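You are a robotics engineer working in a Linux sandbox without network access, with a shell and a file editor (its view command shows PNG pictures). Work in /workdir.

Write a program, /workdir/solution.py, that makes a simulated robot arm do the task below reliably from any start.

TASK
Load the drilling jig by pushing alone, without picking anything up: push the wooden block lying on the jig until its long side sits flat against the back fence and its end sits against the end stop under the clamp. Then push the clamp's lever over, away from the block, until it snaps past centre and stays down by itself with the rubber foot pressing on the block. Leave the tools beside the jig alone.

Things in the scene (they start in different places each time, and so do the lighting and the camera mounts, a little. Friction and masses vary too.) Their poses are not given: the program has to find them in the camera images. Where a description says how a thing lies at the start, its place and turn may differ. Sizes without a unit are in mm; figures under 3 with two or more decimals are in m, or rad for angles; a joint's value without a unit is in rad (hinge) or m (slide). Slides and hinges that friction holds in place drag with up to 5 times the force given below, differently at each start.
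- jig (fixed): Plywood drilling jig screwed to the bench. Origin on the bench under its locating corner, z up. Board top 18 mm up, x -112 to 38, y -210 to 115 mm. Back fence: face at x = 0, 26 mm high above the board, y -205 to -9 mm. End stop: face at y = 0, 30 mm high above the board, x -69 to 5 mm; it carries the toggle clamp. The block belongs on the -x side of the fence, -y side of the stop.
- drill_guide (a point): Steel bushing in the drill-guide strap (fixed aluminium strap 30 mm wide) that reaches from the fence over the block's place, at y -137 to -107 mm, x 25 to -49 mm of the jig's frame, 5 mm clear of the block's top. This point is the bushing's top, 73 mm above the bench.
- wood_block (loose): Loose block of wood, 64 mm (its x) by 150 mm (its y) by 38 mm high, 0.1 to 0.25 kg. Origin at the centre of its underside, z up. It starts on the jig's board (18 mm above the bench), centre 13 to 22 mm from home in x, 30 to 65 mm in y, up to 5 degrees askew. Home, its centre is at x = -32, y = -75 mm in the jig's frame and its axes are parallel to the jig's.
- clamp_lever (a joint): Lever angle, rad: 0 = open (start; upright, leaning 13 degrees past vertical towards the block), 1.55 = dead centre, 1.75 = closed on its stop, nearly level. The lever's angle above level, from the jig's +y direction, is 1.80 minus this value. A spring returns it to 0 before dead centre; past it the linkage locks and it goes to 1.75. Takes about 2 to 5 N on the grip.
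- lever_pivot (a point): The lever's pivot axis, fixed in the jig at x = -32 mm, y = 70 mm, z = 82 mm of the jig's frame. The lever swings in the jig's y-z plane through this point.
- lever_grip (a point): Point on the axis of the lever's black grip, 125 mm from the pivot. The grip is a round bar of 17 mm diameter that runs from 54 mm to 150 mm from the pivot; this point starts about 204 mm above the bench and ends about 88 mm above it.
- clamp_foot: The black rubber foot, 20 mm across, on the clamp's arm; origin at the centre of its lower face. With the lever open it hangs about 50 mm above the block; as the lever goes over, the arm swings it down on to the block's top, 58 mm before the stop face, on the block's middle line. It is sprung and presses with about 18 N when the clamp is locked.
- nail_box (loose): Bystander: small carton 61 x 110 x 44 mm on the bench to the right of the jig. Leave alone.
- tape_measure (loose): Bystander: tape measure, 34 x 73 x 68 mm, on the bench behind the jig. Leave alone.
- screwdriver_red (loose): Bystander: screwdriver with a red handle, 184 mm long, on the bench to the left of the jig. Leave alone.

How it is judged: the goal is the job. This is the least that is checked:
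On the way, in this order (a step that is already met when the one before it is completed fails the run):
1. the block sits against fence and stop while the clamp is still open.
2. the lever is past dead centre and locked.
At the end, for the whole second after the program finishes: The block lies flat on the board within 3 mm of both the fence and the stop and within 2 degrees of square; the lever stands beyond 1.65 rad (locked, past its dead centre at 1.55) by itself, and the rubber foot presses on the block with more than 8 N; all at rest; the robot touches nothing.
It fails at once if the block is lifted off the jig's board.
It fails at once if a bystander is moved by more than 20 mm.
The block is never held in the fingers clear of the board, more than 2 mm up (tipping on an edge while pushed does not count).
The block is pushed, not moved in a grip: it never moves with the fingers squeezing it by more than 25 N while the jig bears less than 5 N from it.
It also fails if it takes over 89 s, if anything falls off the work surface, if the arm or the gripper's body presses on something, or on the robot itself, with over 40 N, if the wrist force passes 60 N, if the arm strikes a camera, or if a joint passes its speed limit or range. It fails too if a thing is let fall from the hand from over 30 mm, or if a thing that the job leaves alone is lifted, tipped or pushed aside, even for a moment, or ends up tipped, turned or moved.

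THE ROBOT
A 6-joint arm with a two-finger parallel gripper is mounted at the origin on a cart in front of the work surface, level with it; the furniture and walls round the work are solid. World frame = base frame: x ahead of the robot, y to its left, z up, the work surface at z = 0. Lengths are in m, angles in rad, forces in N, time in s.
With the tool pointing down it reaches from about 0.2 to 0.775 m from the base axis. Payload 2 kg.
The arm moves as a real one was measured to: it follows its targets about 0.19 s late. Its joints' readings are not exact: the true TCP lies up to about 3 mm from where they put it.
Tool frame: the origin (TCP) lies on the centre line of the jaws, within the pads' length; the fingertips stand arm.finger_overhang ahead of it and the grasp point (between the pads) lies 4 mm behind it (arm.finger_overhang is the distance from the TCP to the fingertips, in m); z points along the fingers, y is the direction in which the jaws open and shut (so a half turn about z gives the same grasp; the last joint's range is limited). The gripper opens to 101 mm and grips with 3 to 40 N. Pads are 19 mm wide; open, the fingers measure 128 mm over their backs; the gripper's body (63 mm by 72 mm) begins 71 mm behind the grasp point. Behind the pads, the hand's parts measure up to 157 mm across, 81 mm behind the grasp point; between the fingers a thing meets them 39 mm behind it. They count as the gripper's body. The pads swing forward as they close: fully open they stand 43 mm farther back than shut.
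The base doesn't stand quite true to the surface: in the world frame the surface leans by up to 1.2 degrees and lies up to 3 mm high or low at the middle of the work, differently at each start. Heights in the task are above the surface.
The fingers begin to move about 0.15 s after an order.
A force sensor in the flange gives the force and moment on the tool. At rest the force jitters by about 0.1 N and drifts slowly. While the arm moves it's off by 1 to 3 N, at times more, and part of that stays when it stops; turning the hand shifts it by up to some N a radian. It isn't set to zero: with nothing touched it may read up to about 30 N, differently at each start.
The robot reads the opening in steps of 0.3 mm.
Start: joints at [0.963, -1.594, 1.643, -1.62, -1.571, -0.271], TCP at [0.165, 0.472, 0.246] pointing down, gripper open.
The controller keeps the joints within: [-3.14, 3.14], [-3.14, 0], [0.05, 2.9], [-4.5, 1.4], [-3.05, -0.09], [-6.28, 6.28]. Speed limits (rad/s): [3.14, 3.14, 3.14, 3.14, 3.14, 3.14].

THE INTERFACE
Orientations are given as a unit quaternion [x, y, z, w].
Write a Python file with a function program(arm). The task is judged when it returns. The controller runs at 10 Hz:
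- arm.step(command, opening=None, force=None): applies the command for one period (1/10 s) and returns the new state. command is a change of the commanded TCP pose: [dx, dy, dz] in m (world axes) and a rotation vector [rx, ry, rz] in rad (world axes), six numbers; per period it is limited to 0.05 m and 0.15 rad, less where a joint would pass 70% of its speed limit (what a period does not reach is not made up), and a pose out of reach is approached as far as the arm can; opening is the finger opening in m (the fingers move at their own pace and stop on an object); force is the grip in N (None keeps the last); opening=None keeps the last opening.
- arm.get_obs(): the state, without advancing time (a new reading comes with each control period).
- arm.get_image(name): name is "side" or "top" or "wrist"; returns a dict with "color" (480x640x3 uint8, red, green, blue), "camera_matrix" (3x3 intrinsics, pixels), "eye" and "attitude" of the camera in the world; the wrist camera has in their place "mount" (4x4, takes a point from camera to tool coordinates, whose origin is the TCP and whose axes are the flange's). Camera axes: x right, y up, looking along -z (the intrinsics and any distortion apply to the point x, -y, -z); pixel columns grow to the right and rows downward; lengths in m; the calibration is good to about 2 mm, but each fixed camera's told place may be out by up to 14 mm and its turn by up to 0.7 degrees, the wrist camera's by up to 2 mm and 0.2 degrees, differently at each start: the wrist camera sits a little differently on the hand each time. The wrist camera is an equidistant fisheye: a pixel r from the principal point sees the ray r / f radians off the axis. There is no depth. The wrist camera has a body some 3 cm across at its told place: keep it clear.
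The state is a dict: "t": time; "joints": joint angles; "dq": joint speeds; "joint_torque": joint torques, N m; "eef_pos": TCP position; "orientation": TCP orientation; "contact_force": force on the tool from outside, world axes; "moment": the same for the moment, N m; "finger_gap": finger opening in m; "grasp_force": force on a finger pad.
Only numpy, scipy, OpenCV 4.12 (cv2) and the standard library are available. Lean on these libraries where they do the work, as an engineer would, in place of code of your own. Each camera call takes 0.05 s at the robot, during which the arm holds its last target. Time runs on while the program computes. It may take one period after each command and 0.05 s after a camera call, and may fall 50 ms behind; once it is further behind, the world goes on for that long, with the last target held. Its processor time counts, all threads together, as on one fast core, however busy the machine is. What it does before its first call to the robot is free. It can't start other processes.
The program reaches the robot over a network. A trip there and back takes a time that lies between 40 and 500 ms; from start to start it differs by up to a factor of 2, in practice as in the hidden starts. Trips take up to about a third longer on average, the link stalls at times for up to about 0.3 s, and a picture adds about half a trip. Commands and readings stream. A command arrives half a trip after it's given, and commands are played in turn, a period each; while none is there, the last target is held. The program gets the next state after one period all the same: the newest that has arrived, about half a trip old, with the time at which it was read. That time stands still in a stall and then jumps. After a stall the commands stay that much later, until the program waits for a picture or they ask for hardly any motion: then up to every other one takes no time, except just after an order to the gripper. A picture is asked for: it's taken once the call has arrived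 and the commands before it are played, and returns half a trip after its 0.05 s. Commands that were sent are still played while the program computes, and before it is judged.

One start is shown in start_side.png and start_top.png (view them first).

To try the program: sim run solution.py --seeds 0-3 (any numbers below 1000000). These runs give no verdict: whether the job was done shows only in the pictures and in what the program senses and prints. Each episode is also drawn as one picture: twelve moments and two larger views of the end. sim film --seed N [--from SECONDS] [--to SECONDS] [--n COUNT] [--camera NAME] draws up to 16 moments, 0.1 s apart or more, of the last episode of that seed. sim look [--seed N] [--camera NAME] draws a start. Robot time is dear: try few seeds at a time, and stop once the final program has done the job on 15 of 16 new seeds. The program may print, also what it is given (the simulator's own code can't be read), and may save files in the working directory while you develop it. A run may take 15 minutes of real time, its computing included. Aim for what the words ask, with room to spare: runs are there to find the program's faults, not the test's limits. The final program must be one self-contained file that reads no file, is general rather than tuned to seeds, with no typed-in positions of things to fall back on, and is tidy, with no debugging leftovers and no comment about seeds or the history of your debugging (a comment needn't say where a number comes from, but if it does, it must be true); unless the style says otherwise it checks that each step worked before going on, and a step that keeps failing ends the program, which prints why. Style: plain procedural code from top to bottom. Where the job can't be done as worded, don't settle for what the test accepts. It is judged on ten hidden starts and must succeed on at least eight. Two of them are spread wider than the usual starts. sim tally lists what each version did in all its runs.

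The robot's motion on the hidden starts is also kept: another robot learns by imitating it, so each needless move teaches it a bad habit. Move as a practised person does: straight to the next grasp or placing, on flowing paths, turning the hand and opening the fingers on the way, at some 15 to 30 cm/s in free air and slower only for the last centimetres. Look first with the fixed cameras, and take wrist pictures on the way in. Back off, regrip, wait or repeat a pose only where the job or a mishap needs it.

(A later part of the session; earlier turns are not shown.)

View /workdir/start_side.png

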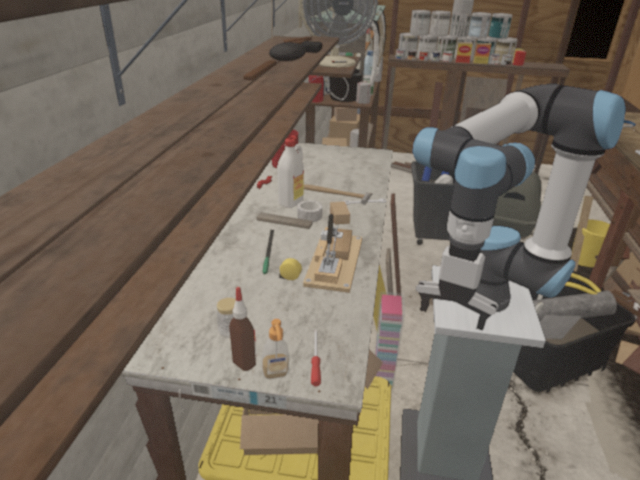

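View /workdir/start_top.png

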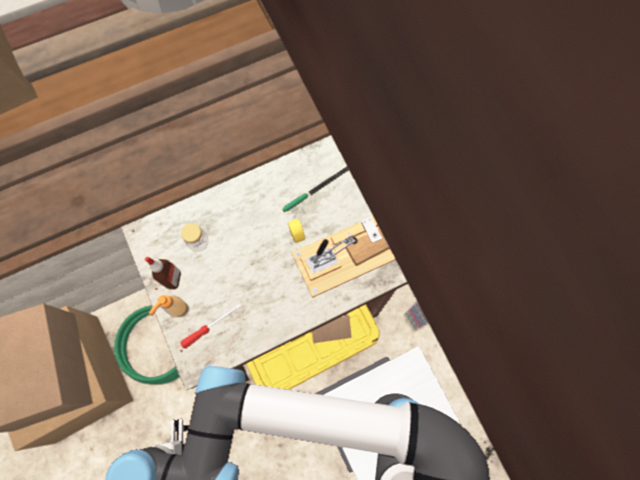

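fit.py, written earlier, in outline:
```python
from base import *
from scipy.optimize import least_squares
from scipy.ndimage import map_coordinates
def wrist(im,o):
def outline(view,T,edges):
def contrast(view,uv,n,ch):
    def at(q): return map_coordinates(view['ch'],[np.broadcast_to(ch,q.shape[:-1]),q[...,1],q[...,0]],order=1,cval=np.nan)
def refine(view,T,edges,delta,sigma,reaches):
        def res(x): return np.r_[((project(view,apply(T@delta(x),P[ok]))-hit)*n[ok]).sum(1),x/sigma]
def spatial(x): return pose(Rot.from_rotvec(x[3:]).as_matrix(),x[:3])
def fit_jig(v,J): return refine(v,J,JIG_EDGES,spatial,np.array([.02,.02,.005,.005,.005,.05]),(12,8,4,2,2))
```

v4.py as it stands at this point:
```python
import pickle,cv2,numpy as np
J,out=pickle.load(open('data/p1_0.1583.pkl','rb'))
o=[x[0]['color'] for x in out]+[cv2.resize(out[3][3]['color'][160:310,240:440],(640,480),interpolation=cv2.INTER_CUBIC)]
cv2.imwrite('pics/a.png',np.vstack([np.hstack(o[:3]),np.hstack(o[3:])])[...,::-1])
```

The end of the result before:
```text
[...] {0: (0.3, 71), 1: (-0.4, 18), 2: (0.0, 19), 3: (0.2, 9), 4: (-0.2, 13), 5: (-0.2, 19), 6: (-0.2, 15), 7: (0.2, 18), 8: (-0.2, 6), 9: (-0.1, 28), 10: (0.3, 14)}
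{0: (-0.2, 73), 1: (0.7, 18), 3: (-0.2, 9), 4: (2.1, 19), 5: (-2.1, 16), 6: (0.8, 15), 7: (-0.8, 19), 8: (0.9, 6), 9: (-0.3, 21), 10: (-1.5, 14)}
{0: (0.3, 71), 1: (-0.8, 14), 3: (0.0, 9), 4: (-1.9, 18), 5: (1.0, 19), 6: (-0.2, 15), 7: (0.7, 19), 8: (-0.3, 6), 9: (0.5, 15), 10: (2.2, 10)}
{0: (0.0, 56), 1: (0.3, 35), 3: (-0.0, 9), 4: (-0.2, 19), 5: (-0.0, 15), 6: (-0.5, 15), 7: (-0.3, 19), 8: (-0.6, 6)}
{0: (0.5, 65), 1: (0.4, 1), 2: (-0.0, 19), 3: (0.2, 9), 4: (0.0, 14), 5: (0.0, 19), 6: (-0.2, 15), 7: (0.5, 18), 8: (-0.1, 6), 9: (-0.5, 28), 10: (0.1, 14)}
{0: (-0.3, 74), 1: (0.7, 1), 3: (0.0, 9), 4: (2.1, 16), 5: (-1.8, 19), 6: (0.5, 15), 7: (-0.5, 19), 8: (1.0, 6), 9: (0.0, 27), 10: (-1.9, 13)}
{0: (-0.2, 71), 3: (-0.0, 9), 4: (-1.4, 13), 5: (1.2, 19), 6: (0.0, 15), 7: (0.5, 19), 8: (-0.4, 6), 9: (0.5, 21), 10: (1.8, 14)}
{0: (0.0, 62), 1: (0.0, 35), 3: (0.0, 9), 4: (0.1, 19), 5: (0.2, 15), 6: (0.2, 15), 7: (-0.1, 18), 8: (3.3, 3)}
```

```bash
cd /workdir; cat > tri.py <<'E'
from fit import *
import pickle
J0,out=pickle.load(open('data/p1_0.1583.pkl','rb'));V=[]
for x in out[:2]:
    v=wrist(x[0],x[2])
    J,s,w=find_board([v],apply(J0,[-.037,-.0475,0])[:2],(0.05,0.05),np.arctan2(J0[1,0],J0[0,0])+np.radians(np.arange(-8,8.1,1)),0.003)
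    V.append((v,fit_jig(v,J)[0]))
uv=[(509.2,214),(487.2,19.2)]
r=least_squares(lambda p:np.concatenate([project(v,apply(J,p))-u for (v,J),u in zip(V,uv)]),[-.03,-.05,.15]);print(r.x,r.fun)
E
python3 tri.py
cat > solution.py <<'E'
"""Load the drilling jig: push the block to the fence and the stop, then close the toggle clamp.

The fixed cameras place the jig roughly, and one wrist picture on the way in places jig and
block exactly. The shut fingers do all the pushing. Paths are laid out in the jig's frame.
"""
import cv2
import numpy as np
from scipy.interpolate import BSpline
from scipy.ndimage import map_coordinates
from scipy.optimize import least_squares
from scipy.spatial.transform import Rotation

cv2.setNumThreads(1)

# The jig, in its own frame (m, rad).
BOARD_CENTRE = np.array([-0.037, -0.0475, 0.018])
BOARD_HALF = np.array([0.075, 0.1625])
BLOCK_HALF = np.array([0.032, 0.075])
PIVOT = np.array([-0.032, 0.070, 0.082])
LEVER_OPEN_ELEVATION = 1.80
GRIP_RADIUS = 0.0085

# Edges to look for: start and end (x, y in mm, anticlockwise round the part), the height of the
# outline when the face below it is seen and when it is not, the image channel that shows the
# edge, and whether that channel is higher (1) or lower (-1) on the part than beside it.
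WARMTH, LIGHT = 0, 1
JIG_EDGES = [
    ((-112, 110), (-112, -205), 18, 18, WARMTH, 1),  # board
    ((-107, -210), (-5, -210), 18, 18, WARMTH, 1),
    ((-50, 115), (-107, 115), 18, 18, WARMTH, 1),
    ((-49, -110), (-49, -134), 61, 67, WARMTH, -1),  # strap
    ((10, -107), (-46, -107), 61, 67, WARMTH, -1),
    ((-46, -137), (10, -137), 61, 67, WARMTH, -1),
    ((0, -156), (0, -200), 44, 44, LIGHT, 1),  # fence
    ((25, -200), (25, -145), 44, 44, WARMTH, 1),
    ((3, -205), (22, -205), 44, 44, WARMTH, 1),
    ((-69, 86), (-69, 4), 18, 48, LIGHT, -1),  # end stop
    ((-66, 0), (-25, 0), 18, 48, LIGHT, -1),
]
BLOCK_EDGES = [
    ((-32, 68), (-32, -68), 2, 36, LIGHT, -1),
    ((15, 75), (-26, 75), 2, 36, LIGHT, -1),
    ((-26, -75), (20, -75), 2, 36, LIGHT, -1),
]

# The shut hand: its outline in the wrist picture, and its fingertip's corners in the tool frame.
HAND_OUTLINE = np.array([(280, 246), (350, 246), (358, 282), (386, 306), (403, 380), (456, 450),
                         (460, 479), (170, 479), (174, 450), (227, 380), (244, 306), (272, 282)])
TIP_CORNERS = np.array([(x, y, 0.011) for x in (-0.0095, 0.0095) for y in (-0.0135, 0.0135)])

# Hand attitudes in the jig's frame. The camera is on the lever's side, away from the shelf, and
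# the hand leans back from the way it pushes, so that only the fingertips touch.
HAND_DOWN = Rotation.from_matrix([[0, 1, 0], [1, 0, 0], [0, 0, -1]])
LEAN_ALONG = Rotation.from_euler("x", 20, degrees=True) * HAND_DOWN
LEAN_ACROSS = Rotation.from_euler("yx", [-10, 20], degrees=True) * HAND_DOWN

X, Y, Z = np.eye(3)
PERIOD = 0.1
ACCELERATION = 0.6
PUSH_HEIGHT = 0.042
STANDOFF = 0.010
SEATED_FORCE = 6.0
COLLISION_FORCE = 25.0
ATTEMPTS = 3


class Failed(Exception):
    """A step of the job did not work."""


# ---------------------------------------------------------------- geometry

def pose(rotation, position):
    matrix = np.eye(4)
    matrix[:3, :3] = rotation.as_matrix()
    matrix[:3, 3] = position
    return matrix


def planar(x, y, yaw, z=0.0):
    return pose(Rotation.from_euler("z", yaw), [x, y, z])


def spatial(*shift_and_turn):
    return pose(Rotation.from_rotvec(shift_and_turn[3:]), shift_and_turn[:3])


def transform(frame, points):
    return np.asarray(points) @ frame[:3, :3].T + frame[:3, 3]


def attitude_of(frame):
    return Rotation.from_matrix(frame[:3, :3])


def yaw_of(frame):
    return np.arctan2(frame[1, 0], frame[0, 0])


def tool_pose(state):
    return pose(Rotation.from_quat(state["orientation"]), state["eef_pos"])


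def tip_lead(attitude, direction):
    """How far the fingertip stands ahead of the TCP in a direction."""
    return (attitude.apply(TIP_CORNERS) @ direction).max()


def lever_axes(angle):
    """Unit vectors along the lever and in the direction in which it closes."""
    elevation = LEVER_OPEN_ELEVATION - angle
    c, s = np.cos(elevation), np.sin(elevation)
    return c * Y + s * Z, s * Y - c * Z


# ---------------------------------------------------------------- vision

def fixed_view(arm, name):
    view = dict(arm.get_image(name))
    view["pose"] = pose(Rotation.from_quat(view["attitude"]), view["eye"])
    return view


def wrist_view(arm):
    view = dict(arm.get_image("wrist"))
    view["pose"] = tool_pose(arm.get_obs()) @ view["mount"]
    rgb = cv2.GaussianBlur(view["color"].astype(np.float32), (0, 0), 0.8)
    view["channels"] = np.stack([rgb[..., 0] - rgb[..., 2], rgb.mean(axis=2)])
    hand = cv2.fillPoly(np.zeros(rgb.shape[:2], np.uint8), [HAND_OUTLINE], 1)
    view["channels"][:, hand > 0] = np.nan
    return view


def project(view, points):
    """Pixels of world points, for the pinhole cameras and the wrist's fisheye."""
    local = transform(np.linalg.inv(view["pose"]), points) * [1, -1, -1]
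    if "mount" in view:
        radius = np.maximum(np.hypot(local[..., 0], local[..., 1]), 1e-9)
        scale = np.arctan2(radius, local[..., 2]) / radius
    else:
        scale = 1 / local[..., 2]
    intrinsics = view["camera_matrix"]
    return local[..., :2] * scale[..., None] * np.diag(intrinsics)[:2] + intrinsics[:2, 2]


def wood_map(view, xs, ys):
    """Plan at the board's height: 1 on wood, -1 on the grey bench, 0 where the view is blocked."""
    grid = np.stack(np.meshgrid(xs, ys, BOARD_CENTRE[2], indexing="ij"), axis=-1)[:, :, 0]
    pixels = project(view, grid).astype(np.float32)
    rgb = cv2.remap(view["color"], pixels, None, cv2.INTER_LINEAR).astype(np.float32)
    lit = rgb.max(axis=2) > 0.45 * np.percentile(view["color"][::4, ::4], 95)
    if not lit.any():
        return np.zeros(lit.shape, np.float32)
    warmth = (rgb[..., 0] - rgb[..., 2]) / (rgb[..., 0] + rgb[..., 2] + 1)
    bench = np.percentile(warmth[lit], 30)
    return (np.clip((warmth - bench - 0.06) / 0.03, -1, 1) * lit).astype(np.float32)


def find_board(views, centre, half_range, yaws, cell):
    """Rough pose of the jig: the best match of the board's rectangle to the wood seen."""
    rim = 0.025
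    n = int((np.linalg.norm(BOARD_HALF) + 1.5 * rim) / cell)
    xs, ys = (c + cell * np.arange(-n - int(h / cell), n + int(h / cell) + 1)
              for c, h in zip(centre, half_range))
    wood = sum(wood_map(view, xs, ys) for view in views)
    u, v = np.meshgrid(*[cell * np.arange(-n, n + 1)] * 2, indexing="ij")
    matches = []
    for yaw in yaws:
        c, s = np.cos(yaw), np.sin(yaw)
        outside = np.maximum(abs(c * u + s * v) - BOARD_HALF[0], abs(c * v - s * u) - BOARD_HALF[1])
        weight = np.where(abs(outside) < rim, 1.0, 0.3 * (outside < 0))
        template = (np.clip(-outside / cell, -1, 1) * weight).astype(np.float32)
        _, score, _, (column, row) = cv2.minMaxLoc(cv2.matchTemplate(wood, template, cv2.TM_CCORR))
        matches.append((score / abs(template).sum(), xs[row + n], ys[column + n], yaw))
    score, x, y, yaw = max(matches)
    if score < 0.3:
        raise Failed("the jig's board is not to be seen")
    return planar(x, y, yaw) @ planar(*-BOARD_CENTRE[:2], 0.0)


def outline(view, frame, edges):
    """Points along a part's edges, with their pixels, rising directions and channels."""
    eye = transform(np.linalg.inv(frame), view["pose"][:3, 3])
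    rows = []
    for start, end, z_face_seen, z_face_hidden, channel, sign in edges:
        start, end = np.array(start) / 1000, np.array(end) / 1000
        length = np.linalg.norm(end - start)
        dx, dy = (end - start) / length
        z = z_face_seen if (eye[:2] - start) @ [dy, -dx] > 0 else z_face_hidden
        rows += [(x, y, z / 1000, sign * dx, sign * dy, 0.0, channel)
                 for x, y in np.linspace(start, end, int(length / 0.003) + 1)]
    rows = np.array(rows)
    points, directions, channels = rows[:, :3], rows[:, 3:6], rows[:, 6]
    pixels = project(view, transform(frame, points))
    tangents = project(view, transform(frame, points + 0.001 * directions)) - pixels
    normals = tangents[:, ::-1] * [1, -1] / np.linalg.norm(tangents, axis=1, keepdims=True)
    return points, pixels, normals, channels


def channel_at(view, channels, pixels):
    """Channel values at pixels; NaN on the hand and outside the picture."""
    where = [np.broadcast_to(channels, pixels.shape[:-1]), pixels[..., 1], pixels[..., 0]]
    return map_coordinates(view["channels"], where, order=1, cval=np.nan)


def contrast(view, channels, pixels, normals):
    return np.nan_to_num(channel_at(view, channels, pixels + normals)
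                         - channel_at(view, channels, pixels - normals))


def fit_edges(view, frame, edges, motion, spread, reaches):
    """Move a part's frame until its edges lie on the picture's; also give the share that do."""
    change = np.zeros(len(spread))
    for reach in reaches:
        points, pixels, normals, channels = outline(view, frame @ motion(*change), edges)
        visible = np.isfinite(channel_at(view, channels, pixels)).sum()
        offsets = np.arange(-reach, reach + 0.1, 0.25)
        strength = contrast(view, channels, pixels + offsets[:, None, None] * normals, normals)
        peak = offsets[strength.argmax(axis=0)]
        found = (strength.max(axis=0) > 5) & (abs(peak) < reach)
        points, targets = points[found], (pixels + peak[:, None] * normals)[found]

        def misfit(trial):
            apart = project(view, transform(frame @ motion(*trial), points)) - targets
            return np.r_[(apart * normals[found]).sum(axis=1), trial / spread]

        fit = least_squares(misfit, change, x_scale=spread, loss="cauchy", f_scale=reach / 4,
                            max_nfev=6)
        change = fit.x
    return frame @ motion(*change), (abs(fit.fun[:len(points)]) < 1).sum() / max(visible, 30)


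def fit_jig(view, rough, reaches):
    spread = np.array([0.02, 0.02, 0.005, 0.008, 0.008, 0.05])
    jig, share = fit_edges(view, rough, JIG_EDGES, spatial, spread, reaches)
    if share < 0.6:
        raise Failed(f"only {share:.0%} of the jig's edges match the wrist picture")
    return jig


def find_block(view, jig, guess, half_range, yaws):
    """Pose of the block in the jig's frame, searched for round a guess."""
    frame = jig @ planar(*guess, 0.0, BOARD_CENTRE[2])
    points, _, normals, channels = (a[::4] for a in outline(view, frame, BLOCK_EDGES))
    steps = [np.arange(-h, h, 0.002) for h in half_range]
    shifts = np.stack(np.meshgrid(*steps, 0.0), axis=-1).reshape(-1, 1, 3)
    matches = []
    for yaw in yaws:
        pixels = project(view, transform(frame, transform(planar(0, 0, yaw), points) + shifts))
        scores = np.clip(contrast(view, channels, pixels, 1.5 * normals), 0, 25).sum(axis=1)
        matches.append((scores.max(), *shifts[scores.argmax(), 0, :2], yaw))
    frame, share = fit_edges(view, frame @ planar(*max(matches)[1:]), BLOCK_EDGES, planar,
                             np.array([0.01, 0.01, 0.1]), (4, 2, 2))
    if share < 0.6:
        raise Failed(f"only {share:.0%} of the block's edges match the wrist picture")
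    return np.linalg.inv(jig) @ frame


def block_corners(block):
    return transform(block, [(*BLOCK_HALF * (i, j), 0.0) for i in (-1, 1) for j in (-1, 1)])


def lever_angle(view, jig):
    """The lever angle at which the black grip stands out best from what lies beside it."""
    angles = np.arange(0.0, 1.9, 0.025)
    radii = np.linspace(0.065, 0.14, 16)[:, None]
    scores = []
    for angle in angles:
        axis = transform(jig, PIVOT + radii * lever_axes(angle)[0])
        across = np.cross(axis[-1] - axis[0], axis - view["pose"][:3, 3])
        across /= np.linalg.norm(across, axis=1, keepdims=True)
        offsets = GRIP_RADIUS * np.array([-1.3, -0.7, 0.7, 1.3])[:, None, None]
        light = channel_at(view, LIGHT, project(view, axis + offsets * across))
        scores.append(np.nan_to_num(np.minimum(light[0] - light[1], light[3] - light[2])).mean())
    if max(scores) < 15:
        raise Failed("the lever is not to be seen")
    return angles[np.argmax(scores)]


# ---------------------------------------------------------------- motion

def step_to(arm, target, goal):
    """Command one period's move, with the fingers shut. `target` tracks the commanded pose."""
    turn = attitude_of(goal) * attitude_of(target).inv()
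    command = np.r_[goal[:3, 3] - target[:3, 3], turn.as_rotvec()]
    target[:] = goal
    return arm.step(command, opening=0.0, force=40.0)


def hold(arm, target, periods):
    for _ in range(periods):
        state = step_to(arm, target, target)
    return state


def glide(arm, target, jig, corners, attitude):
    """Follow a polygon of (point, speed) in the jig's frame with its corners rounded off.

    The hand turns to `attitude` over the first part of the way. It backs up and the program ends
    if it runs into something.
    """
    start = np.linalg.inv(jig) @ target
    nodes = np.array([(*p, v) for p, v in [(start[:3, 3], corners[0][1]), *corners]])
    degree = min(2, len(nodes) - 1)
    knots = np.r_[[0] * degree, np.linspace(0, 1, len(nodes) - degree + 1), [1] * degree]
    curve = BSpline(knots, nodes, degree)(np.linspace(0, 1, 300))
    points, speed = curve[:, :3], curve[:, 3]
    pieces = np.linalg.norm(np.diff(points, axis=0), axis=1)
    way = np.r_[0, np.cumsum(pieces)]
    speed[[0, -1]] = 0.0
    speed = np.sqrt((speed ** 2 + 2 * ACCELERATION * abs(way[:, None] - way)).min(axis=1))
    times = np.r_[0, np.cumsum(2 * pieces / (speed[1:] + speed[:-1]))]
    turn = (attitude * attitude_of(start).inv()).as_rotvec()
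    count = int(np.ceil(max(times[-1], np.linalg.norm(turn) / 0.5) / PERIOD))

    unloaded = arm.get_obs()["contact_force"]
    passed = [target.copy()]
    for share in np.arange(1, count + 1) / count:
        position = [np.interp(share * times[-1], times, points[:, i]) for i in range(3)]
        turned = np.sin(min(share / 0.8, 1.0) * np.pi / 2) ** 2
        rotation = Rotation.from_rotvec(turned * turn) * attitude_of(start)
        state = step_to(arm, target, jig @ pose(rotation, position))
        passed.append(target.copy())
        if np.linalg.norm(state["contact_force"] - unloaded) > COLLISION_FORCE:
            for earlier in passed[:-12:-1]:
                step_to(arm, target, earlier)
            raise Failed("the hand ran into something")


def seat(arm, target, jig, direction, unloaded):
    """Creep on until the jig pushes back through the block."""
    direction = attitude_of(jig).apply(direction)
    for _ in range(40):
        goal = target.copy()
        goal[:3, 3] += 0.00025 * direction
        state = step_to(arm, target, goal)
        if (unloaded - state["contact_force"]) @ direction > SEATED_FORCE:
            return
    raise Failed("the block met no resistance where it should be seated")


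# ---------------------------------------------------------------- the job

def survey(arm, target):
    """Find the jig from afar, fly in beside it, and measure jig and block from there."""
    views = [fixed_view(arm, "top"), fixed_view(arm, "side")]
    jig = find_board(views, (0.5, 0.0), (0.22, 0.38), np.radians(np.arange(-45, 46, 2.5)), 0.006)
    glide(arm, target, jig, [((-0.19, 0.0, 0.23), 0.30), ((-0.115, -0.165, 0.15), 0.22)],
          LEAN_ALONG)
    hold(arm, target, 3)
    view = wrist_view(arm)
    jig = find_board([view], transform(jig, BOARD_CENTRE)[:2], (0.05, 0.06),
                     yaw_of(jig) + np.radians(np.arange(-7.5, 8, 1.5)), 0.004)
    jig = fit_jig(view, jig, (12, 8, 4, 2))
    block = find_block(view, jig, (-0.048, -0.115), (0.02, 0.046), np.radians(np.arange(-8, 9, 2)))
    return jig, block


def push_to_fence(arm, target, jig, block):
    lead = tip_lead(LEAN_ACROSS, X)
    y = block[1, 3]
    clear = block_corners(block)[:, 0].min() - STANDOFF - lead
    here = transform(np.linalg.inv(jig), target[:3, 3])
    unloaded = arm.get_obs()["contact_force"]
    glide(arm, target, jig, [((clear - 0.006, y, (here[2] + PUSH_HEIGHT) / 2), 0.18),
                             ((clear - 0.006, y, PUSH_HEIGHT), 0.08),
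                             ((clear + STANDOFF, y, PUSH_HEIGHT), 0.04),
                             ((-2 * BLOCK_HALF[0] - lead - 0.003, y, PUSH_HEIGHT), 0.03)],
          LEAN_ACROSS)
    seat(arm, target, jig, X, unloaded)


def push_to_stop(arm, target, jig, block):
    lead = tip_lead(LEAN_ALONG, Y)
    beside = -2 * BLOCK_HALF[0] - tip_lead(LEAN_ACROSS, X) - 0.015
    behind = block[1, 3] - BLOCK_HALF[1] - lead
    line = -BLOCK_HALF[0] - 0.008
    here = transform(np.linalg.inv(jig), target[:3, 3])
    glide(arm, target, jig, [((beside, here[1] - 0.005, PUSH_HEIGHT), 0.10),
                             ((beside, behind - 0.022, PUSH_HEIGHT), 0.18),
                             ((line, behind - 0.022, PUSH_HEIGHT), 0.08),
                             ((line, behind, PUSH_HEIGHT), 0.05),
                             ((line + 0.001, -2 * BLOCK_HALF[1] - lead - 0.003, PUSH_HEIGHT), 0.05)],
          LEAN_ALONG)
    seat(arm, target, jig, Y, arm.get_obs()["contact_force"])


def lever_touch(angle):
    """TCP position at which the fingertip touches the grip with the lever at an angle."""
    along, closing = lever_axes(angle)
    return PIVOT + 0.125 * along - (GRIP_RADIUS + tip_lead(LEAN_ALONG, closing)) * closing


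def close_clamp(arm, target, jig):
    here = transform(np.linalg.inv(jig), target[:3, 3])
    first = lever_touch(0.0)
    approach = [(here + (0, -0.015, 0.02), 0.15),
                ((PIVOT[0], here[1], first[2] + 0.005), 0.25),
                (first - 0.04 * Y, 0.18)]
    swing = [(lever_touch(a), 0.07 if a < 0.1 or a > 1.4 else 0.14) for a in np.linspace(0, 1.67, 12)]
    glide(arm, target, jig, approach + swing, LEAN_ALONG)
    hold(arm, target, 2)
    last = lever_touch(1.67)
    glide(arm, target, jig, [(last + 0.04 * Z, 0.15), (last + (-0.06, -0.02, 0.07), 0.18)], LEAN_ALONG)
    hold(arm, target, 2)
    return lever_angle(wrist_view(arm), jig)


def program(arm):
    target = tool_pose(arm.get_obs())
    try:
        jig, block = survey(arm, target)
        push_to_fence(arm, target, jig, block)
        push_to_stop(arm, target, jig, block)
        hold(arm, target, 1)
        view = wrist_view(arm)
        seen = fit_jig(view, jig, (6, 3, 2))
        block = find_block(view, seen, -BLOCK_HALF - 0.004, (0.01, 0.01), np.radians([-4, -2, 0, 2, 4]))
        print(close_clamp(arm, target, jig))
    except Failed as reason:
        print(f"Stopped: {reason}.")
E
cat > mk.py <<'E'
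# builds dev.py = solution.py + logging
open('/workdir/dev.py','w').write(open('/workdir/solution.py').read()+'''
import pickle as _pk
_L={'steps':[],'views':[],'calls':[]}
_A=[None]
def _wrap(name,show=None):
    f=globals()[name]
    def g(*a,**k):
        n0=len(_L['steps']);r=f(*a,**k)
        _L['calls'].append((name,n0,len(_L['steps']),r if name!='wrist_view' else None))
        if show: show(r,a)
        return r
    globals()[name]=g
_st=step_to
def step_to(arm,target,goal):
    s=_st(arm,target,goal);_L['steps'].append((target.copy(),s));return s
np.set_printoptions(precision=2,suppress=True,linewidth=200)
_wrap('wrist_view',lambda r,a:(_L['views'].append(r),print('pic t',round(a[0].get_obs()['t'],2),'unsettled',(a[0].get_obs()['eef_pos']-_L['steps'][-1][0][:3,3])*1e3)))
_wrap('fit_edges',lambda r,a:print('  share',round(r[1],2)))
_wrap('fit_jig',lambda r,a:print(' jig',transform(r,[-.05,-.15,.03])*1e3,attitude_of(r).as_euler('xyz',True)))
_wrap('find_block',lambda r,a:print(' block',r[:2,3]*1e3,np.degrees(yaw_of(r)).round(2)))
_wrap('lever_angle',lambda r,a:print(' lever',r))
for _n in('glide','seat','survey','find_board'): _wrap(_n)
_fv=fixed_view
def fixed_view(arm,name):
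    v=_fv(arm,name);_L[name]=v;return v
_p=program
def program(arm):
    try: _p(arm)
    finally:
        tag='%.4f_%.4f'%tuple(_L['top']['eye'][:2]);print('tag',tag)
        _pk.dump(_L,open('/workdir/data/r_%s.pkl'%tag,'wb'))
''')
E
python3 mk.py; sim run dev.py --seeds 0
```

```text
[-0.03235538 -0.01369684  0.15239644] [-1.13315282  0.00594361  0.8829666  -0.15888502]
seed 0: ran (18.67 s, 0.08 s of it while the program computed)
  peaks (forces smoothed over 0.04 s; joint_speed as a share of its limit): {'wrist_N': 17.78, 'joint_speed': 0.48}
  printed:
    pic t 3.95 unsettled [-0.04  0.16  0.06]
      share 1.0
     jig [ 428.63 -152.6    29.25] [  1.19   0.31 -12.17]
      share 1.0
     block [ -46.9  -108.36] 2.31
    pic t 12.02 unsettled [-0.3  -1.46  0.01]
      share 0.92
     jig [ 428.56 -151.82   29.65] [  1.08  -0.09 -12.36]
      share 1.0
     block [-32.37 -74.96] 0.06
    pic t 17.28 unsettled [ 0.55  0.06 -0.21]
     lever 1.875
    1.875
    tag 0.1583_0.1678
seed 0 drawn, picture: /workdir/pics/film_12_0.png
1 run
```

View /workdir/pics/film_12_0.png

```bash
cd /workdir; cat > an.py <<'E'
import sys,pickle,numpy as np,cv2
from solution import *
np.set_printoptions(precision=1,suppress=True,linewidth=200)
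L=pickle.load(open('data/r_%s.pkl'%sys.argv[1],'rb'))
J=[c[3][0] for c in L['calls'] if c[0]=='survey'][0];Ji=np.linalg.inv(J)
a=[c[2] for c in L['calls'] if c[0]=='survey'][0]
f0=L['steps'][a-1][1]['contact_force']
st={c[1]:c[0] for c in L['calls'] if c[0] in('glide','seat')}
for i,(T,s) in enumerate(L['steps']):
    if i>=a: print(i,'%.2f'%s['t'],transform(Ji,T[:3,3])*1e3,transform(Ji,s['eef_pos'])*1e3,Ji[:3,:3]@(s['contact_force']-f0),round(s['grasp_force'],1),st.get(i,''))
cv2.imwrite('pics/a.png',np.hstack([v['color'] for v in L['views']])[...,::-1])
E
python3 an.py 0.1583_0.1678
```

View /workdir/pics/a.png

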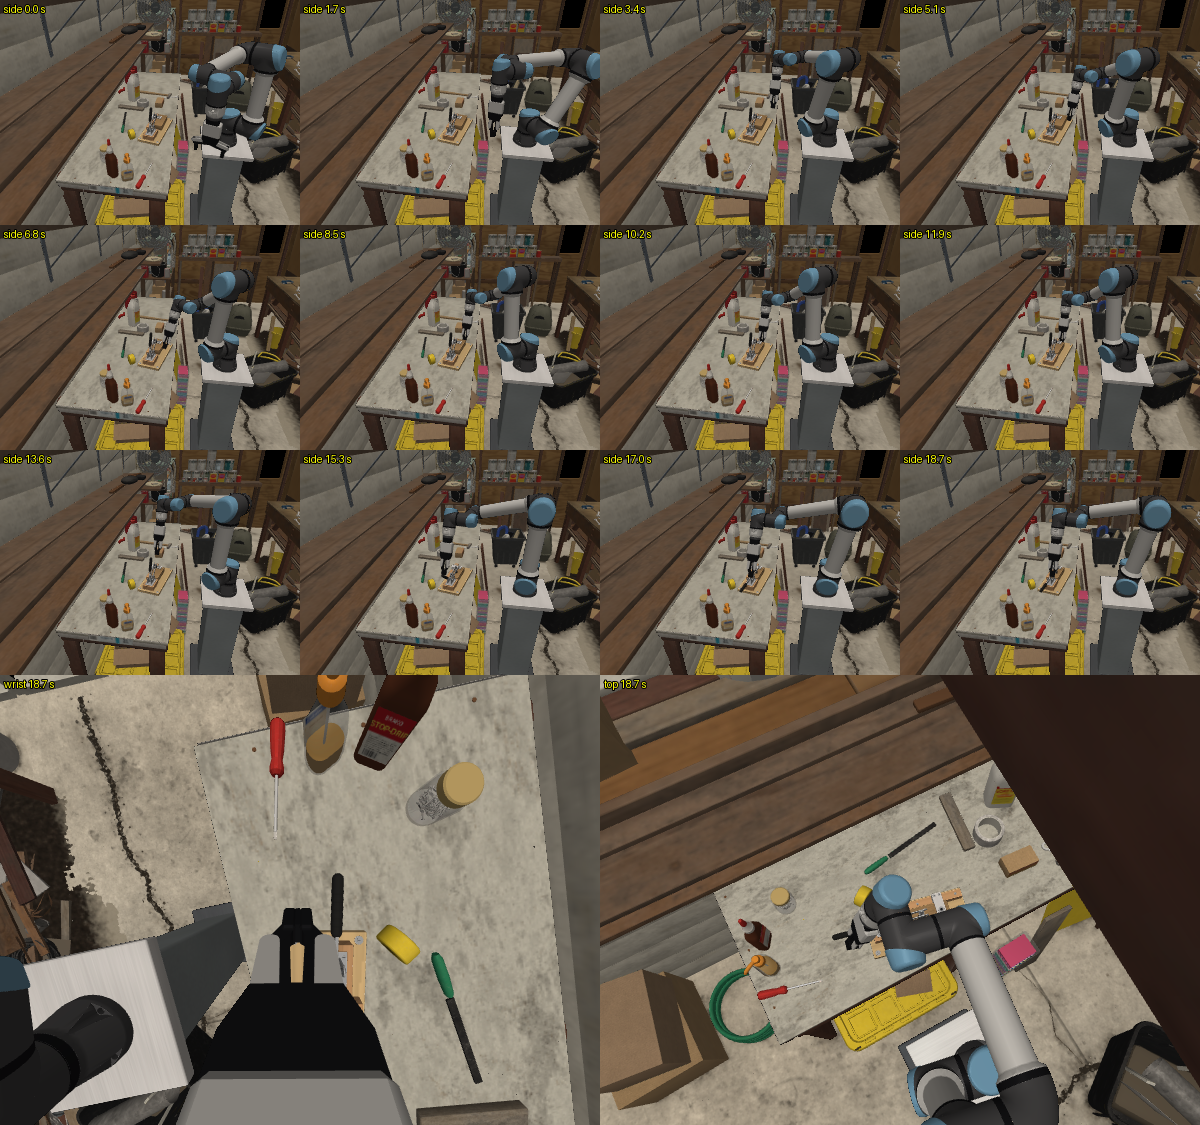

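```text
32 4.13 [-116.1 -163.2  148.7] [-116.2 -165.3  150.8] [ 0.3 -0.   0.5] 0.0 glide
33 4.23 [-115.8 -156.9  142.6] [-116.2 -165.3  150.7] [0.2 0.2 0.3] 0.0 
34 4.34 [-115.2 -146.7  132.2] [-116.1 -164.8  150.2] [-0.2 -0.3 -0.3] 0.0 
35 4.44 [-114.6 -135.1  119.2] [-115.9 -162.4  147.9] [ 0.9 -0.9  0.5] 0.0 
36 4.54 [-114.  -124.5  105.9] [-115.5 -156.9  142.3] [0.7 0.3 0.4] 0.0 
37 4.63 [-113.5 -115.7   92.3] [-115.  -149.1  134.1] [ 0.7 -0.1  0.3] 0.0 
38 4.74 [-113.2 -109.8   78.5] [-114.3 -138.1  121.7] [ 1.  -1.   0.3] 0.0 
39 4.83 [-113.1 -108.4   65.4] [-113.8 -128.9  110. ] [ 0.9 -0.2 -0. ] 0.0 
40 4.93 [-112.3 -108.4   54.4] [-113.3 -120.1   96.7] [1.  1.  0.3] 0.0 
41 5.03 [-110.  -108.4   45.9] [-113.  -113.9   83.2] [1.7 0.  0.4] 0.0 
42 5.14 [-104.9 -108.4   42. ] [-112.7 -110.4   69.3] [-0.1 -1.1 -1.7] 0.0 
43 5.23 [ -99.6 -108.4   42. ] [-111.9 -109.3   59. ] [ 1.3 -0.3 -0.2] 0.0 
44 5.33 [ -95.2 -108.4   42. ] [-109.8 -108.7   50.3] [ 0.2  0.1 -0.5] 0.0 
45 5.44 [ -91.2 -108.4   42. ] [-105.6 -108.4   45. ] [ 0.7 -0.7  0.3] 0.0 
46 5.53 [ -87.7 -108.4   42. ] [-101.4 -108.4   43.2] [ 1.  -0.3 -0. ] 0.0 
47 5.64 [ -84.5 -108.4   42. ] [ -96.6 -108.4   42.4] [ 0.3 -0.1 -0.2] 0.0 
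48 5.73 [ -82.2 -108.4   42. ] [ -92.9 -108.4   42.1] [ 1.1 -0.2  1.6] 0.2 
49 5.83 [ -82.  -108.4   42. ] [ -89.5 -108.4   42.1] [ 0.4 -0.   0.2] 0.2 seat
50 5.93 [ -81.7 -108.4   42. ] [ -86.  -108.4   42. ] [1.  0.1 0.4] 0.2 
51 6.04 [ -81.5 -108.4   42. ] [ -83.6 -108.4   42. ] [0.5 0.2 0.4] 0.2 
52 6.13 [ -81.2 -108.4   42. ] [ -82.6 -108.3   42. ] [ 0.   0.3 -0.2] 0.3 
53 6.24 [ -81.  -108.4   42. ] [ -82.  -108.3   42. ] [ 0.4  0.3 -0.1] 0.2 
54 6.33 [ -80.7 -108.4   42. ] [ -81.6 -108.3   42. ] [0.6 0.5 0.1] 0.2 
55 6.43 [ -80.5 -108.4   42. ] [ -81.3 -108.3   42. ] [0.5 0.4 0.4] 0.3 
56 6.53 [ -80.2 -108.4   42. ] [ -81.1 -108.3   42. ] [0.2 0.2 0.7] 0.4 
57 6.63 [ -80.  -108.4   42. ] [ -80.9 -108.3   42. ] [-1.9  0.4  2.3] 1.3 
58 6.73 [ -79.7 -108.4   42. ] [ -80.8 -108.3   41.9] [-4.2  0.3  4.4] 2.6 
59 6.84 [ -79.5 -108.4   42. ] [ -80.6 -108.3   41.9] [-7.5  0.1  6.7] 4.0 
60 6.93 [ -81.9 -109.6   42. ] [ -80.5 -108.3   41.9] [-10.    0.1   9.5] 5.3 glide
61 7.04 [ -87.1 -115.8   42. ] [ -80.4 -108.3   41.9] [-13.2  -0.3  12.3] 6.8 
62 7.14 [ -90.6 -125.5   42. ] [ -80.7 -108.5   41.9] [-6.5  2.8  6.6] 3.5 
63 7.23 [ -92.6 -136.2   42. ] [ -82.2 -110.4   42. ] [ 1.5  1.3 -0.4] 0.0 
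64 7.33 [ -93.7 -147.9   42. ] [ -85.7 -115.4   42. ] [ 1.1  0.2 -0.2] 0.0 
65 7.44 [ -94.2 -160.5   42. ] [ -89.1 -124.1   41.9] [ 0.7  0.7 -0.5] 0.0 
66 7.53 [ -94. -174.   42.] [ -91.2 -133.2   42. ] [ 1.3  1.  -0. ] 0.0 
67 7.62 [ -92.5 -188.4   42. ] [ -92.6 -143.4   42. ] [ 0.7  0.6 -0.9] 0.0 
68 7.74 [ -88.5 -202.8   42. ] [ -93.5 -157.6   42. ] [0.6 0.9 0.4] 0.0 
69 7.84 [ -79.5 -214.4   42. ] [ -93.3 -170.8   42.1] [1.1 0.7 0.6] 0.0 
70 7.94 [ -66.7 -218.    42. ] [ -91.8 -184.7   42.1] [-0.1 -0.1  0.7] 0.0 
71 8.04 [ -55.4 -217.4   42. ] [ -87.6 -198.3   42.3] [ 0.6  0.5 -0.1] 0.0 
72 8.14 [ -46.3 -215.1   42. ] [ -79.8 -208.9   42.3] [-0.2 -0.6  0.4] 0.0 
73 8.23 [ -40.7 -210.3   42. ] [ -70.4 -214.3   42.3] [ 0.5 -1.   1. ] 0.0 
74 8.33 [ -40.  -204.1   42. ] [ -59.9 -216.    42.3] [ 1.3 -1.6  1.2] 0.0 
75 8.44 [ -39.9 -198.4   42. ] [ -50.1 -214.6   42.1] [ 0.6 -0.7  0.3] 0.0 
76 8.53 [ -39.8 -193.1   42. ] [ -44.6 -211.1   42.1] [ 1.2  0.6 -0.3] 0.0 
77 8.62 [ -39.7 -187.9   42. ] [ -41.8 -206.4   42. ] [ 0.9 -1.4 -0.3] 0.0 
78 8.74 [ -39.5 -182.9   42. ] [ -40.4 -200.    42. ] [ 1.3 -0.   0.3] 0.0 
79 8.84 [ -39.4 -178.    42. ] [ -40.  -194.7   42. ] [ 0.3 -0.9  0.2] 0.2 
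80 8.93 [ -39.2 -173.2   42. ] [ -39.7 -189.9   42. ] [-0.5 -1.1  0.4] 0.2 
81 9.03 [ -39.1 -168.4   42. ] [ -39.6 -184.8   42. ] [ 0.6 -1.6  0.8] 0.2 
82 9.13 [ -39.  -165.7   42. ] [ -39.4 -179.9   42. ] [ 0.5 -0.6  0.5] 0.2 
83 9.23 [ -39.  -165.4   42. ] [ -39.3 -175.    42. ] [ 0.1 -0.7  0.1] 0.2 seat
84 9.33 [ -39.  -165.2   42. ] [ -39.2 -170.6   42. ] [ 1.  -0.2 -0. ] 0.2 
85 9.43 [ -39.  -164.9   42. ] [ -39.1 -167.6   42. ] [ 0.  -0.7  0.1] 0.2 
86 9.53 [ -39.  -164.7   42. ] [ -39.1 -166.3   42. ] [ 1.  -0.8 -0.3] 0.2 
87 9.63 [ -39.  -164.4   42. ] [ -39.  -165.5   42. ] [ 0.6 -0.9  0.1] 0.2 
88 9.73 [ -39.  -164.2   42. ] [ -39.  -165.1   42. ] [ 0.6 -1.4  0.1] 0.2 
89 9.83 [ -39.  -163.9   42. ] [ -39.  -164.9   42. ] [ 0.7 -1.4  0.5] 0.2 
90 9.94 [ -39.  -163.7   42. ] [ -39.  -164.6   42. ] [ 0.7 -1.3  0.7] 0.2 
91 10.03 [ -39.  -163.4   42. ] [ -39.  -164.3   42. ] [ 0.4 -1.3  0.3] 0.2 
92 10.13 [ -39.  -163.2   42. ] [ -39.  -164.1   42. ] [ 0.9 -0.9  0.6] 0.2 
93 10.24 [ -39.  -162.9   42. ] [ -39.  -163.8   42. ] [ 0.7 -1.   0.7] 0.2 
94 10.33 [ -39.  -162.7   42. ] [ -39.  -163.6   42. ] [ 0.9 -1.   0.4] 0.2 
95 10.43 [ -39.  -162.4   42. ] [ -39.  -163.3   42. ] [ 0.9 -1.   0.4] 0.2 
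96 10.53 [ -39.  -162.2   42. ] [ -39.  -163.1   42. ] [ 0.6 -0.7  0.3] 0.2 
97 10.63 [ -39.  -161.9   42. ] [ -39.  -162.8   42. ] [ 0.9 -0.9  0.6] 0.2 
98 10.74 [ -39.  -161.7   42. ] [ -39.  -162.6   42. ] [ 0.8 -0.8  0.7] 0.2 
99 10.83 [ -39.  -161.4   42. ] [ -39.  -162.3   42. ] [ 0.5 -0.7  0.8] 0.2 
100 10.94 [ -39.  -161.2   42. ] [ -39.  -162.1   42. ] [ 0.6 -0.6  0.4] 0.2 
101 11.04 [ -39.  -160.9   42. ] [ -39.  -161.8   42. ] [ 0.7 -0.6  0.3] 0.2 
102 11.14 [ -39.  -160.7   42. ] [ -39.  -161.6   42. ] [ 0.2 -1.   0.2] 0.2 
103 11.22 [ -39.  -160.4   42. ] [ -39.  -161.4   42. ] [ 0.4 -2.  -0.2] 0.7 
104 11.33 [ -39.  -160.2   42. ] [ -39.  -161.3   42. ] [-0.2 -3.5 -0.4] 1.4 
105 11.43 [ -39.  -159.9   42. ] [ -39.  -161.3   42. ] [-0.3 -4.5 -0.5] 2.1 
106 11.54 [ -39.  -159.7   42. ] [ -39.  -161.2   42. ] [-0.4 -6.2 -0.5] 2.8 
107 11.63 [ -39.  -159.4   42. ] [ -39.  -161.1   42. ] [-0.7 -7.5 -0.1] 3.5 
108 11.74 [ -39.  -159.4   42. ] [ -39. -161.   42.] [-0.6 -9.  -0.4] 4.2 
109 12.12 [ -39.  -161.1   44.5] [ -39.  -160.9   42. ] [ -0.5 -11.6  -0.7] 5.7 glide
110 12.22 [ -38.8 -164.7   52.6] [ -39.  -160.9   42.1] [ -0.7 -11.5  -0.8] 5.7 
111 12.32 [ -38.4 -167.9   66.6] [ -39.1 -161.2   42.7] [-0.6 -7.6 -1.3] 4.0 
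112 12.43 [ -37.8 -169.3   82.7] [ -39.1 -161.9   46. ] [ 0.9  0.5 -0.9] 0.0 
113 12.53 [ -37.1 -169.3   99.7] [ -38.8 -164.3   53.8] [ 0.3  0.5 -0.6] 0.0 
114 12.62 [ -36.2 -168.3  117.9] [ -38.3 -166.9   65.8] [ 0.3 -0.1 -0.7] 0.0 
115 12.72 [ -35.3 -166.4  137.3] [ -37.7 -168.4   79.3] [ 0.5 -0.6 -0.6] 0.0 
116 12.82 [ -34.3 -161.8  157.5] [ -36.8 -168.8   97.1] [ 1.1 -0.6 -0. ] 0.0 
117 12.93 [ -33.3 -151.7  177. ] [ -35.9 -168.3  115. ] [ 1.6 -0.8 -0.5] 0.0 
118 13.02 [ -32.6 -135.   192. ] [ -35.1 -166.4  132.4] [ 1.8 -1.7 -0.7] 0.0 
119 13.12 [ -32.1 -113.9  199.9] [ -34.1 -161.9  151.2] [-0.1 -0.2  0.5] 0.0 
120 13.22 [-32.  -92.1 201.9] [ -33.1 -153.   169.3] [ 0.9 -0.9  0.6] 0.0 
121 13.32 [-32.  -71.1 201.3] [ -32.2 -137.2  185.4] [ 1.2 -1.4  0.8] 0.0 
122 13.42 [-32.  -51.2 200.6] [ -31.7 -120.   194.2] [1.  0.4 0.9] 0.0 
123 13.52 [-32.  -32.8 200.1] [-31.5 -99.4 198.9] [-0.1  0.7  0.6] 0.0 
124 13.62 [-32.  -16.  199.6] [-31.4 -77.1 200.4] [ 0.8 -1.  -0.5] 0.0 
125 13.72 [-32.   -1.3 199.4] [-31.4 -58.8 200.5] [ 0.6  0.5 -0.2] 0.0 
126 13.82 [-32.   10.6 199.5] [-31.5 -38.6 200.2] [-0.  -0.4 -0.2] 0.0 
127 13.93 [-32.   20.3 200.1] [-31.6 -21.6 199.8] [ 0.4 -1.1  0.4] 0.0 
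128 14.02 [-32.   29.4 201.6] [-31.7  -7.8 199.6] [ 0.4 -0.3  0. ] 0.0 
129 14.12 [-32.   40.5 204.9] [-31.8   5.1 199.6] [ 1.1 -0.1  0.6] 0.0 
130 14.22 [-32.   54.  207.5] [-31.8  16.  200.2] [ 0.8 -0.3  0.2] 0.0 
131 14.32 [-32.   67.9 208.6] [-31.9  26.1 201.6] [ 0.4 -4.3  1.1] 1.9 
132 14.42 [-32.   81.8 208.1] [-31.8  36.9 204. ] [ 0.4 -2.8  1.3] 1.2 
133 14.52 [-32.   95.5 206.1] [-31.8  49.3 206.1] [ 0.6 -2.8 -1.2] 1.5 
134 14.62 [-32.  109.  202.6] [-31.8  62.6 207.3] [ 0.6 -4.7 -2.6] 1.8 
135 14.72 [-32.  121.9 197.6] [-31.8  76.3 207.3] [ 0.6 -4.6 -1.7] 1.7 
136 14.82 [-32.  134.3 191.1] [-31.7  91.1 205.7] [ 0.1 -4.2 -1.1] 1.6 
137 14.93 [-32.  145.8 183.4] [-31.7 104.5 202.5] [ 0.8 -4.7 -1.4] 1.5 
138 15.02 [-32.  156.4 174.4] [-31.7 116.5 198.4] [ 0.8 -5.  -1.1] 1.5 
139 15.12 [-32.  165.9 164.2] [-31.6 129.  192.6] [ 0.4 -3.8  0.2] 1.4 
140 15.22 [-32.  174.2 153.3] [-31.6 140.7 185.4] [ 0.9 -3.8 -0.1] 1.3 
141 15.32 [-32.  180.3 143.3] [-31.6 152.5 176.1] [-0.2 -2.8  0.5] 1.1 
142 15.42 [-32.  184.3 135.4] [-31.6 161.6 167.3] [ 0.4 -4.3  2.4] 1.4 
143 15.52 [-32.  187.4 128.5] [-31.6 169.9 157.1] [ 0.  -5.3  2. ] 1.7 
144 15.62 [-32.  190.1 122.1] [-31.6 176.7 147.4] [ 2.7 -3.1  2.5] 1.3 
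145 15.72 [-32.  191.2 119.3] [-31.7 181.8 138.9] [ 1.5 -1.8  1.9] 0.9 
146 15.82 [-32.  191.2 119.3] [-31.8 186.  130.9] [ 0.6 -0.8  0.8] 0.2 
147 15.92 [-32.  191.2 119.3] [-32.  188.5 125.3] [ 1.2  0.7 -0.3] 0.0 
148 16.02 [-32.1 191.2 122.2] [-32.  190.2 121.5] [ 1.3 -0.6  0.5] 0.0 glide
149 16.12 [-33.3 190.7 130.9] [-32.1 190.8 120.1] [0.7 0.  0.5] 0.0 
150 16.23 [-38.2 189.1 144. ] [-32.1 191.1 120.3] [ 0.9 -0.   0.4] 0.0 
151 16.32 [-46.6 186.3 156.4] [-32.4 191.  123. ] [ 0.5 -0.1  0.2] 0.0 
152 16.40 [-57.5 182.7 167.2] [-33.5 190.6 128.5] [ 0.5 -0.8 -0.5] 0.0 
153 16.52 [-70.1 178.5 176.8] [-37.9 189.1 140.5] [0.9 0.  0.3] 0.0 
154 16.62 [-82.1 174.5 184.1] [-44.9 186.7 152.1] [ 0.9 -0.7 -0.3] 0.0 
155 16.72 [-89.5 172.  188.1] [-54.6 183.5 163.1] [ 0.9  0.8 -0.5] 0.0 
156 16.82 [-92.  171.2 189.3] [-65.9 179.7 172.9] [1.2 0.2 0.8] 0.0 
157 16.93 [-92.  171.2 189.3] [-77.6 175.9 181.1] [ 1.4 -0.5 -0. ] 0.0 
158 17.02 [-92.  171.2 189.3] [-84.7 173.5 185.5] [0.3 0.  1. ] 0.0
```

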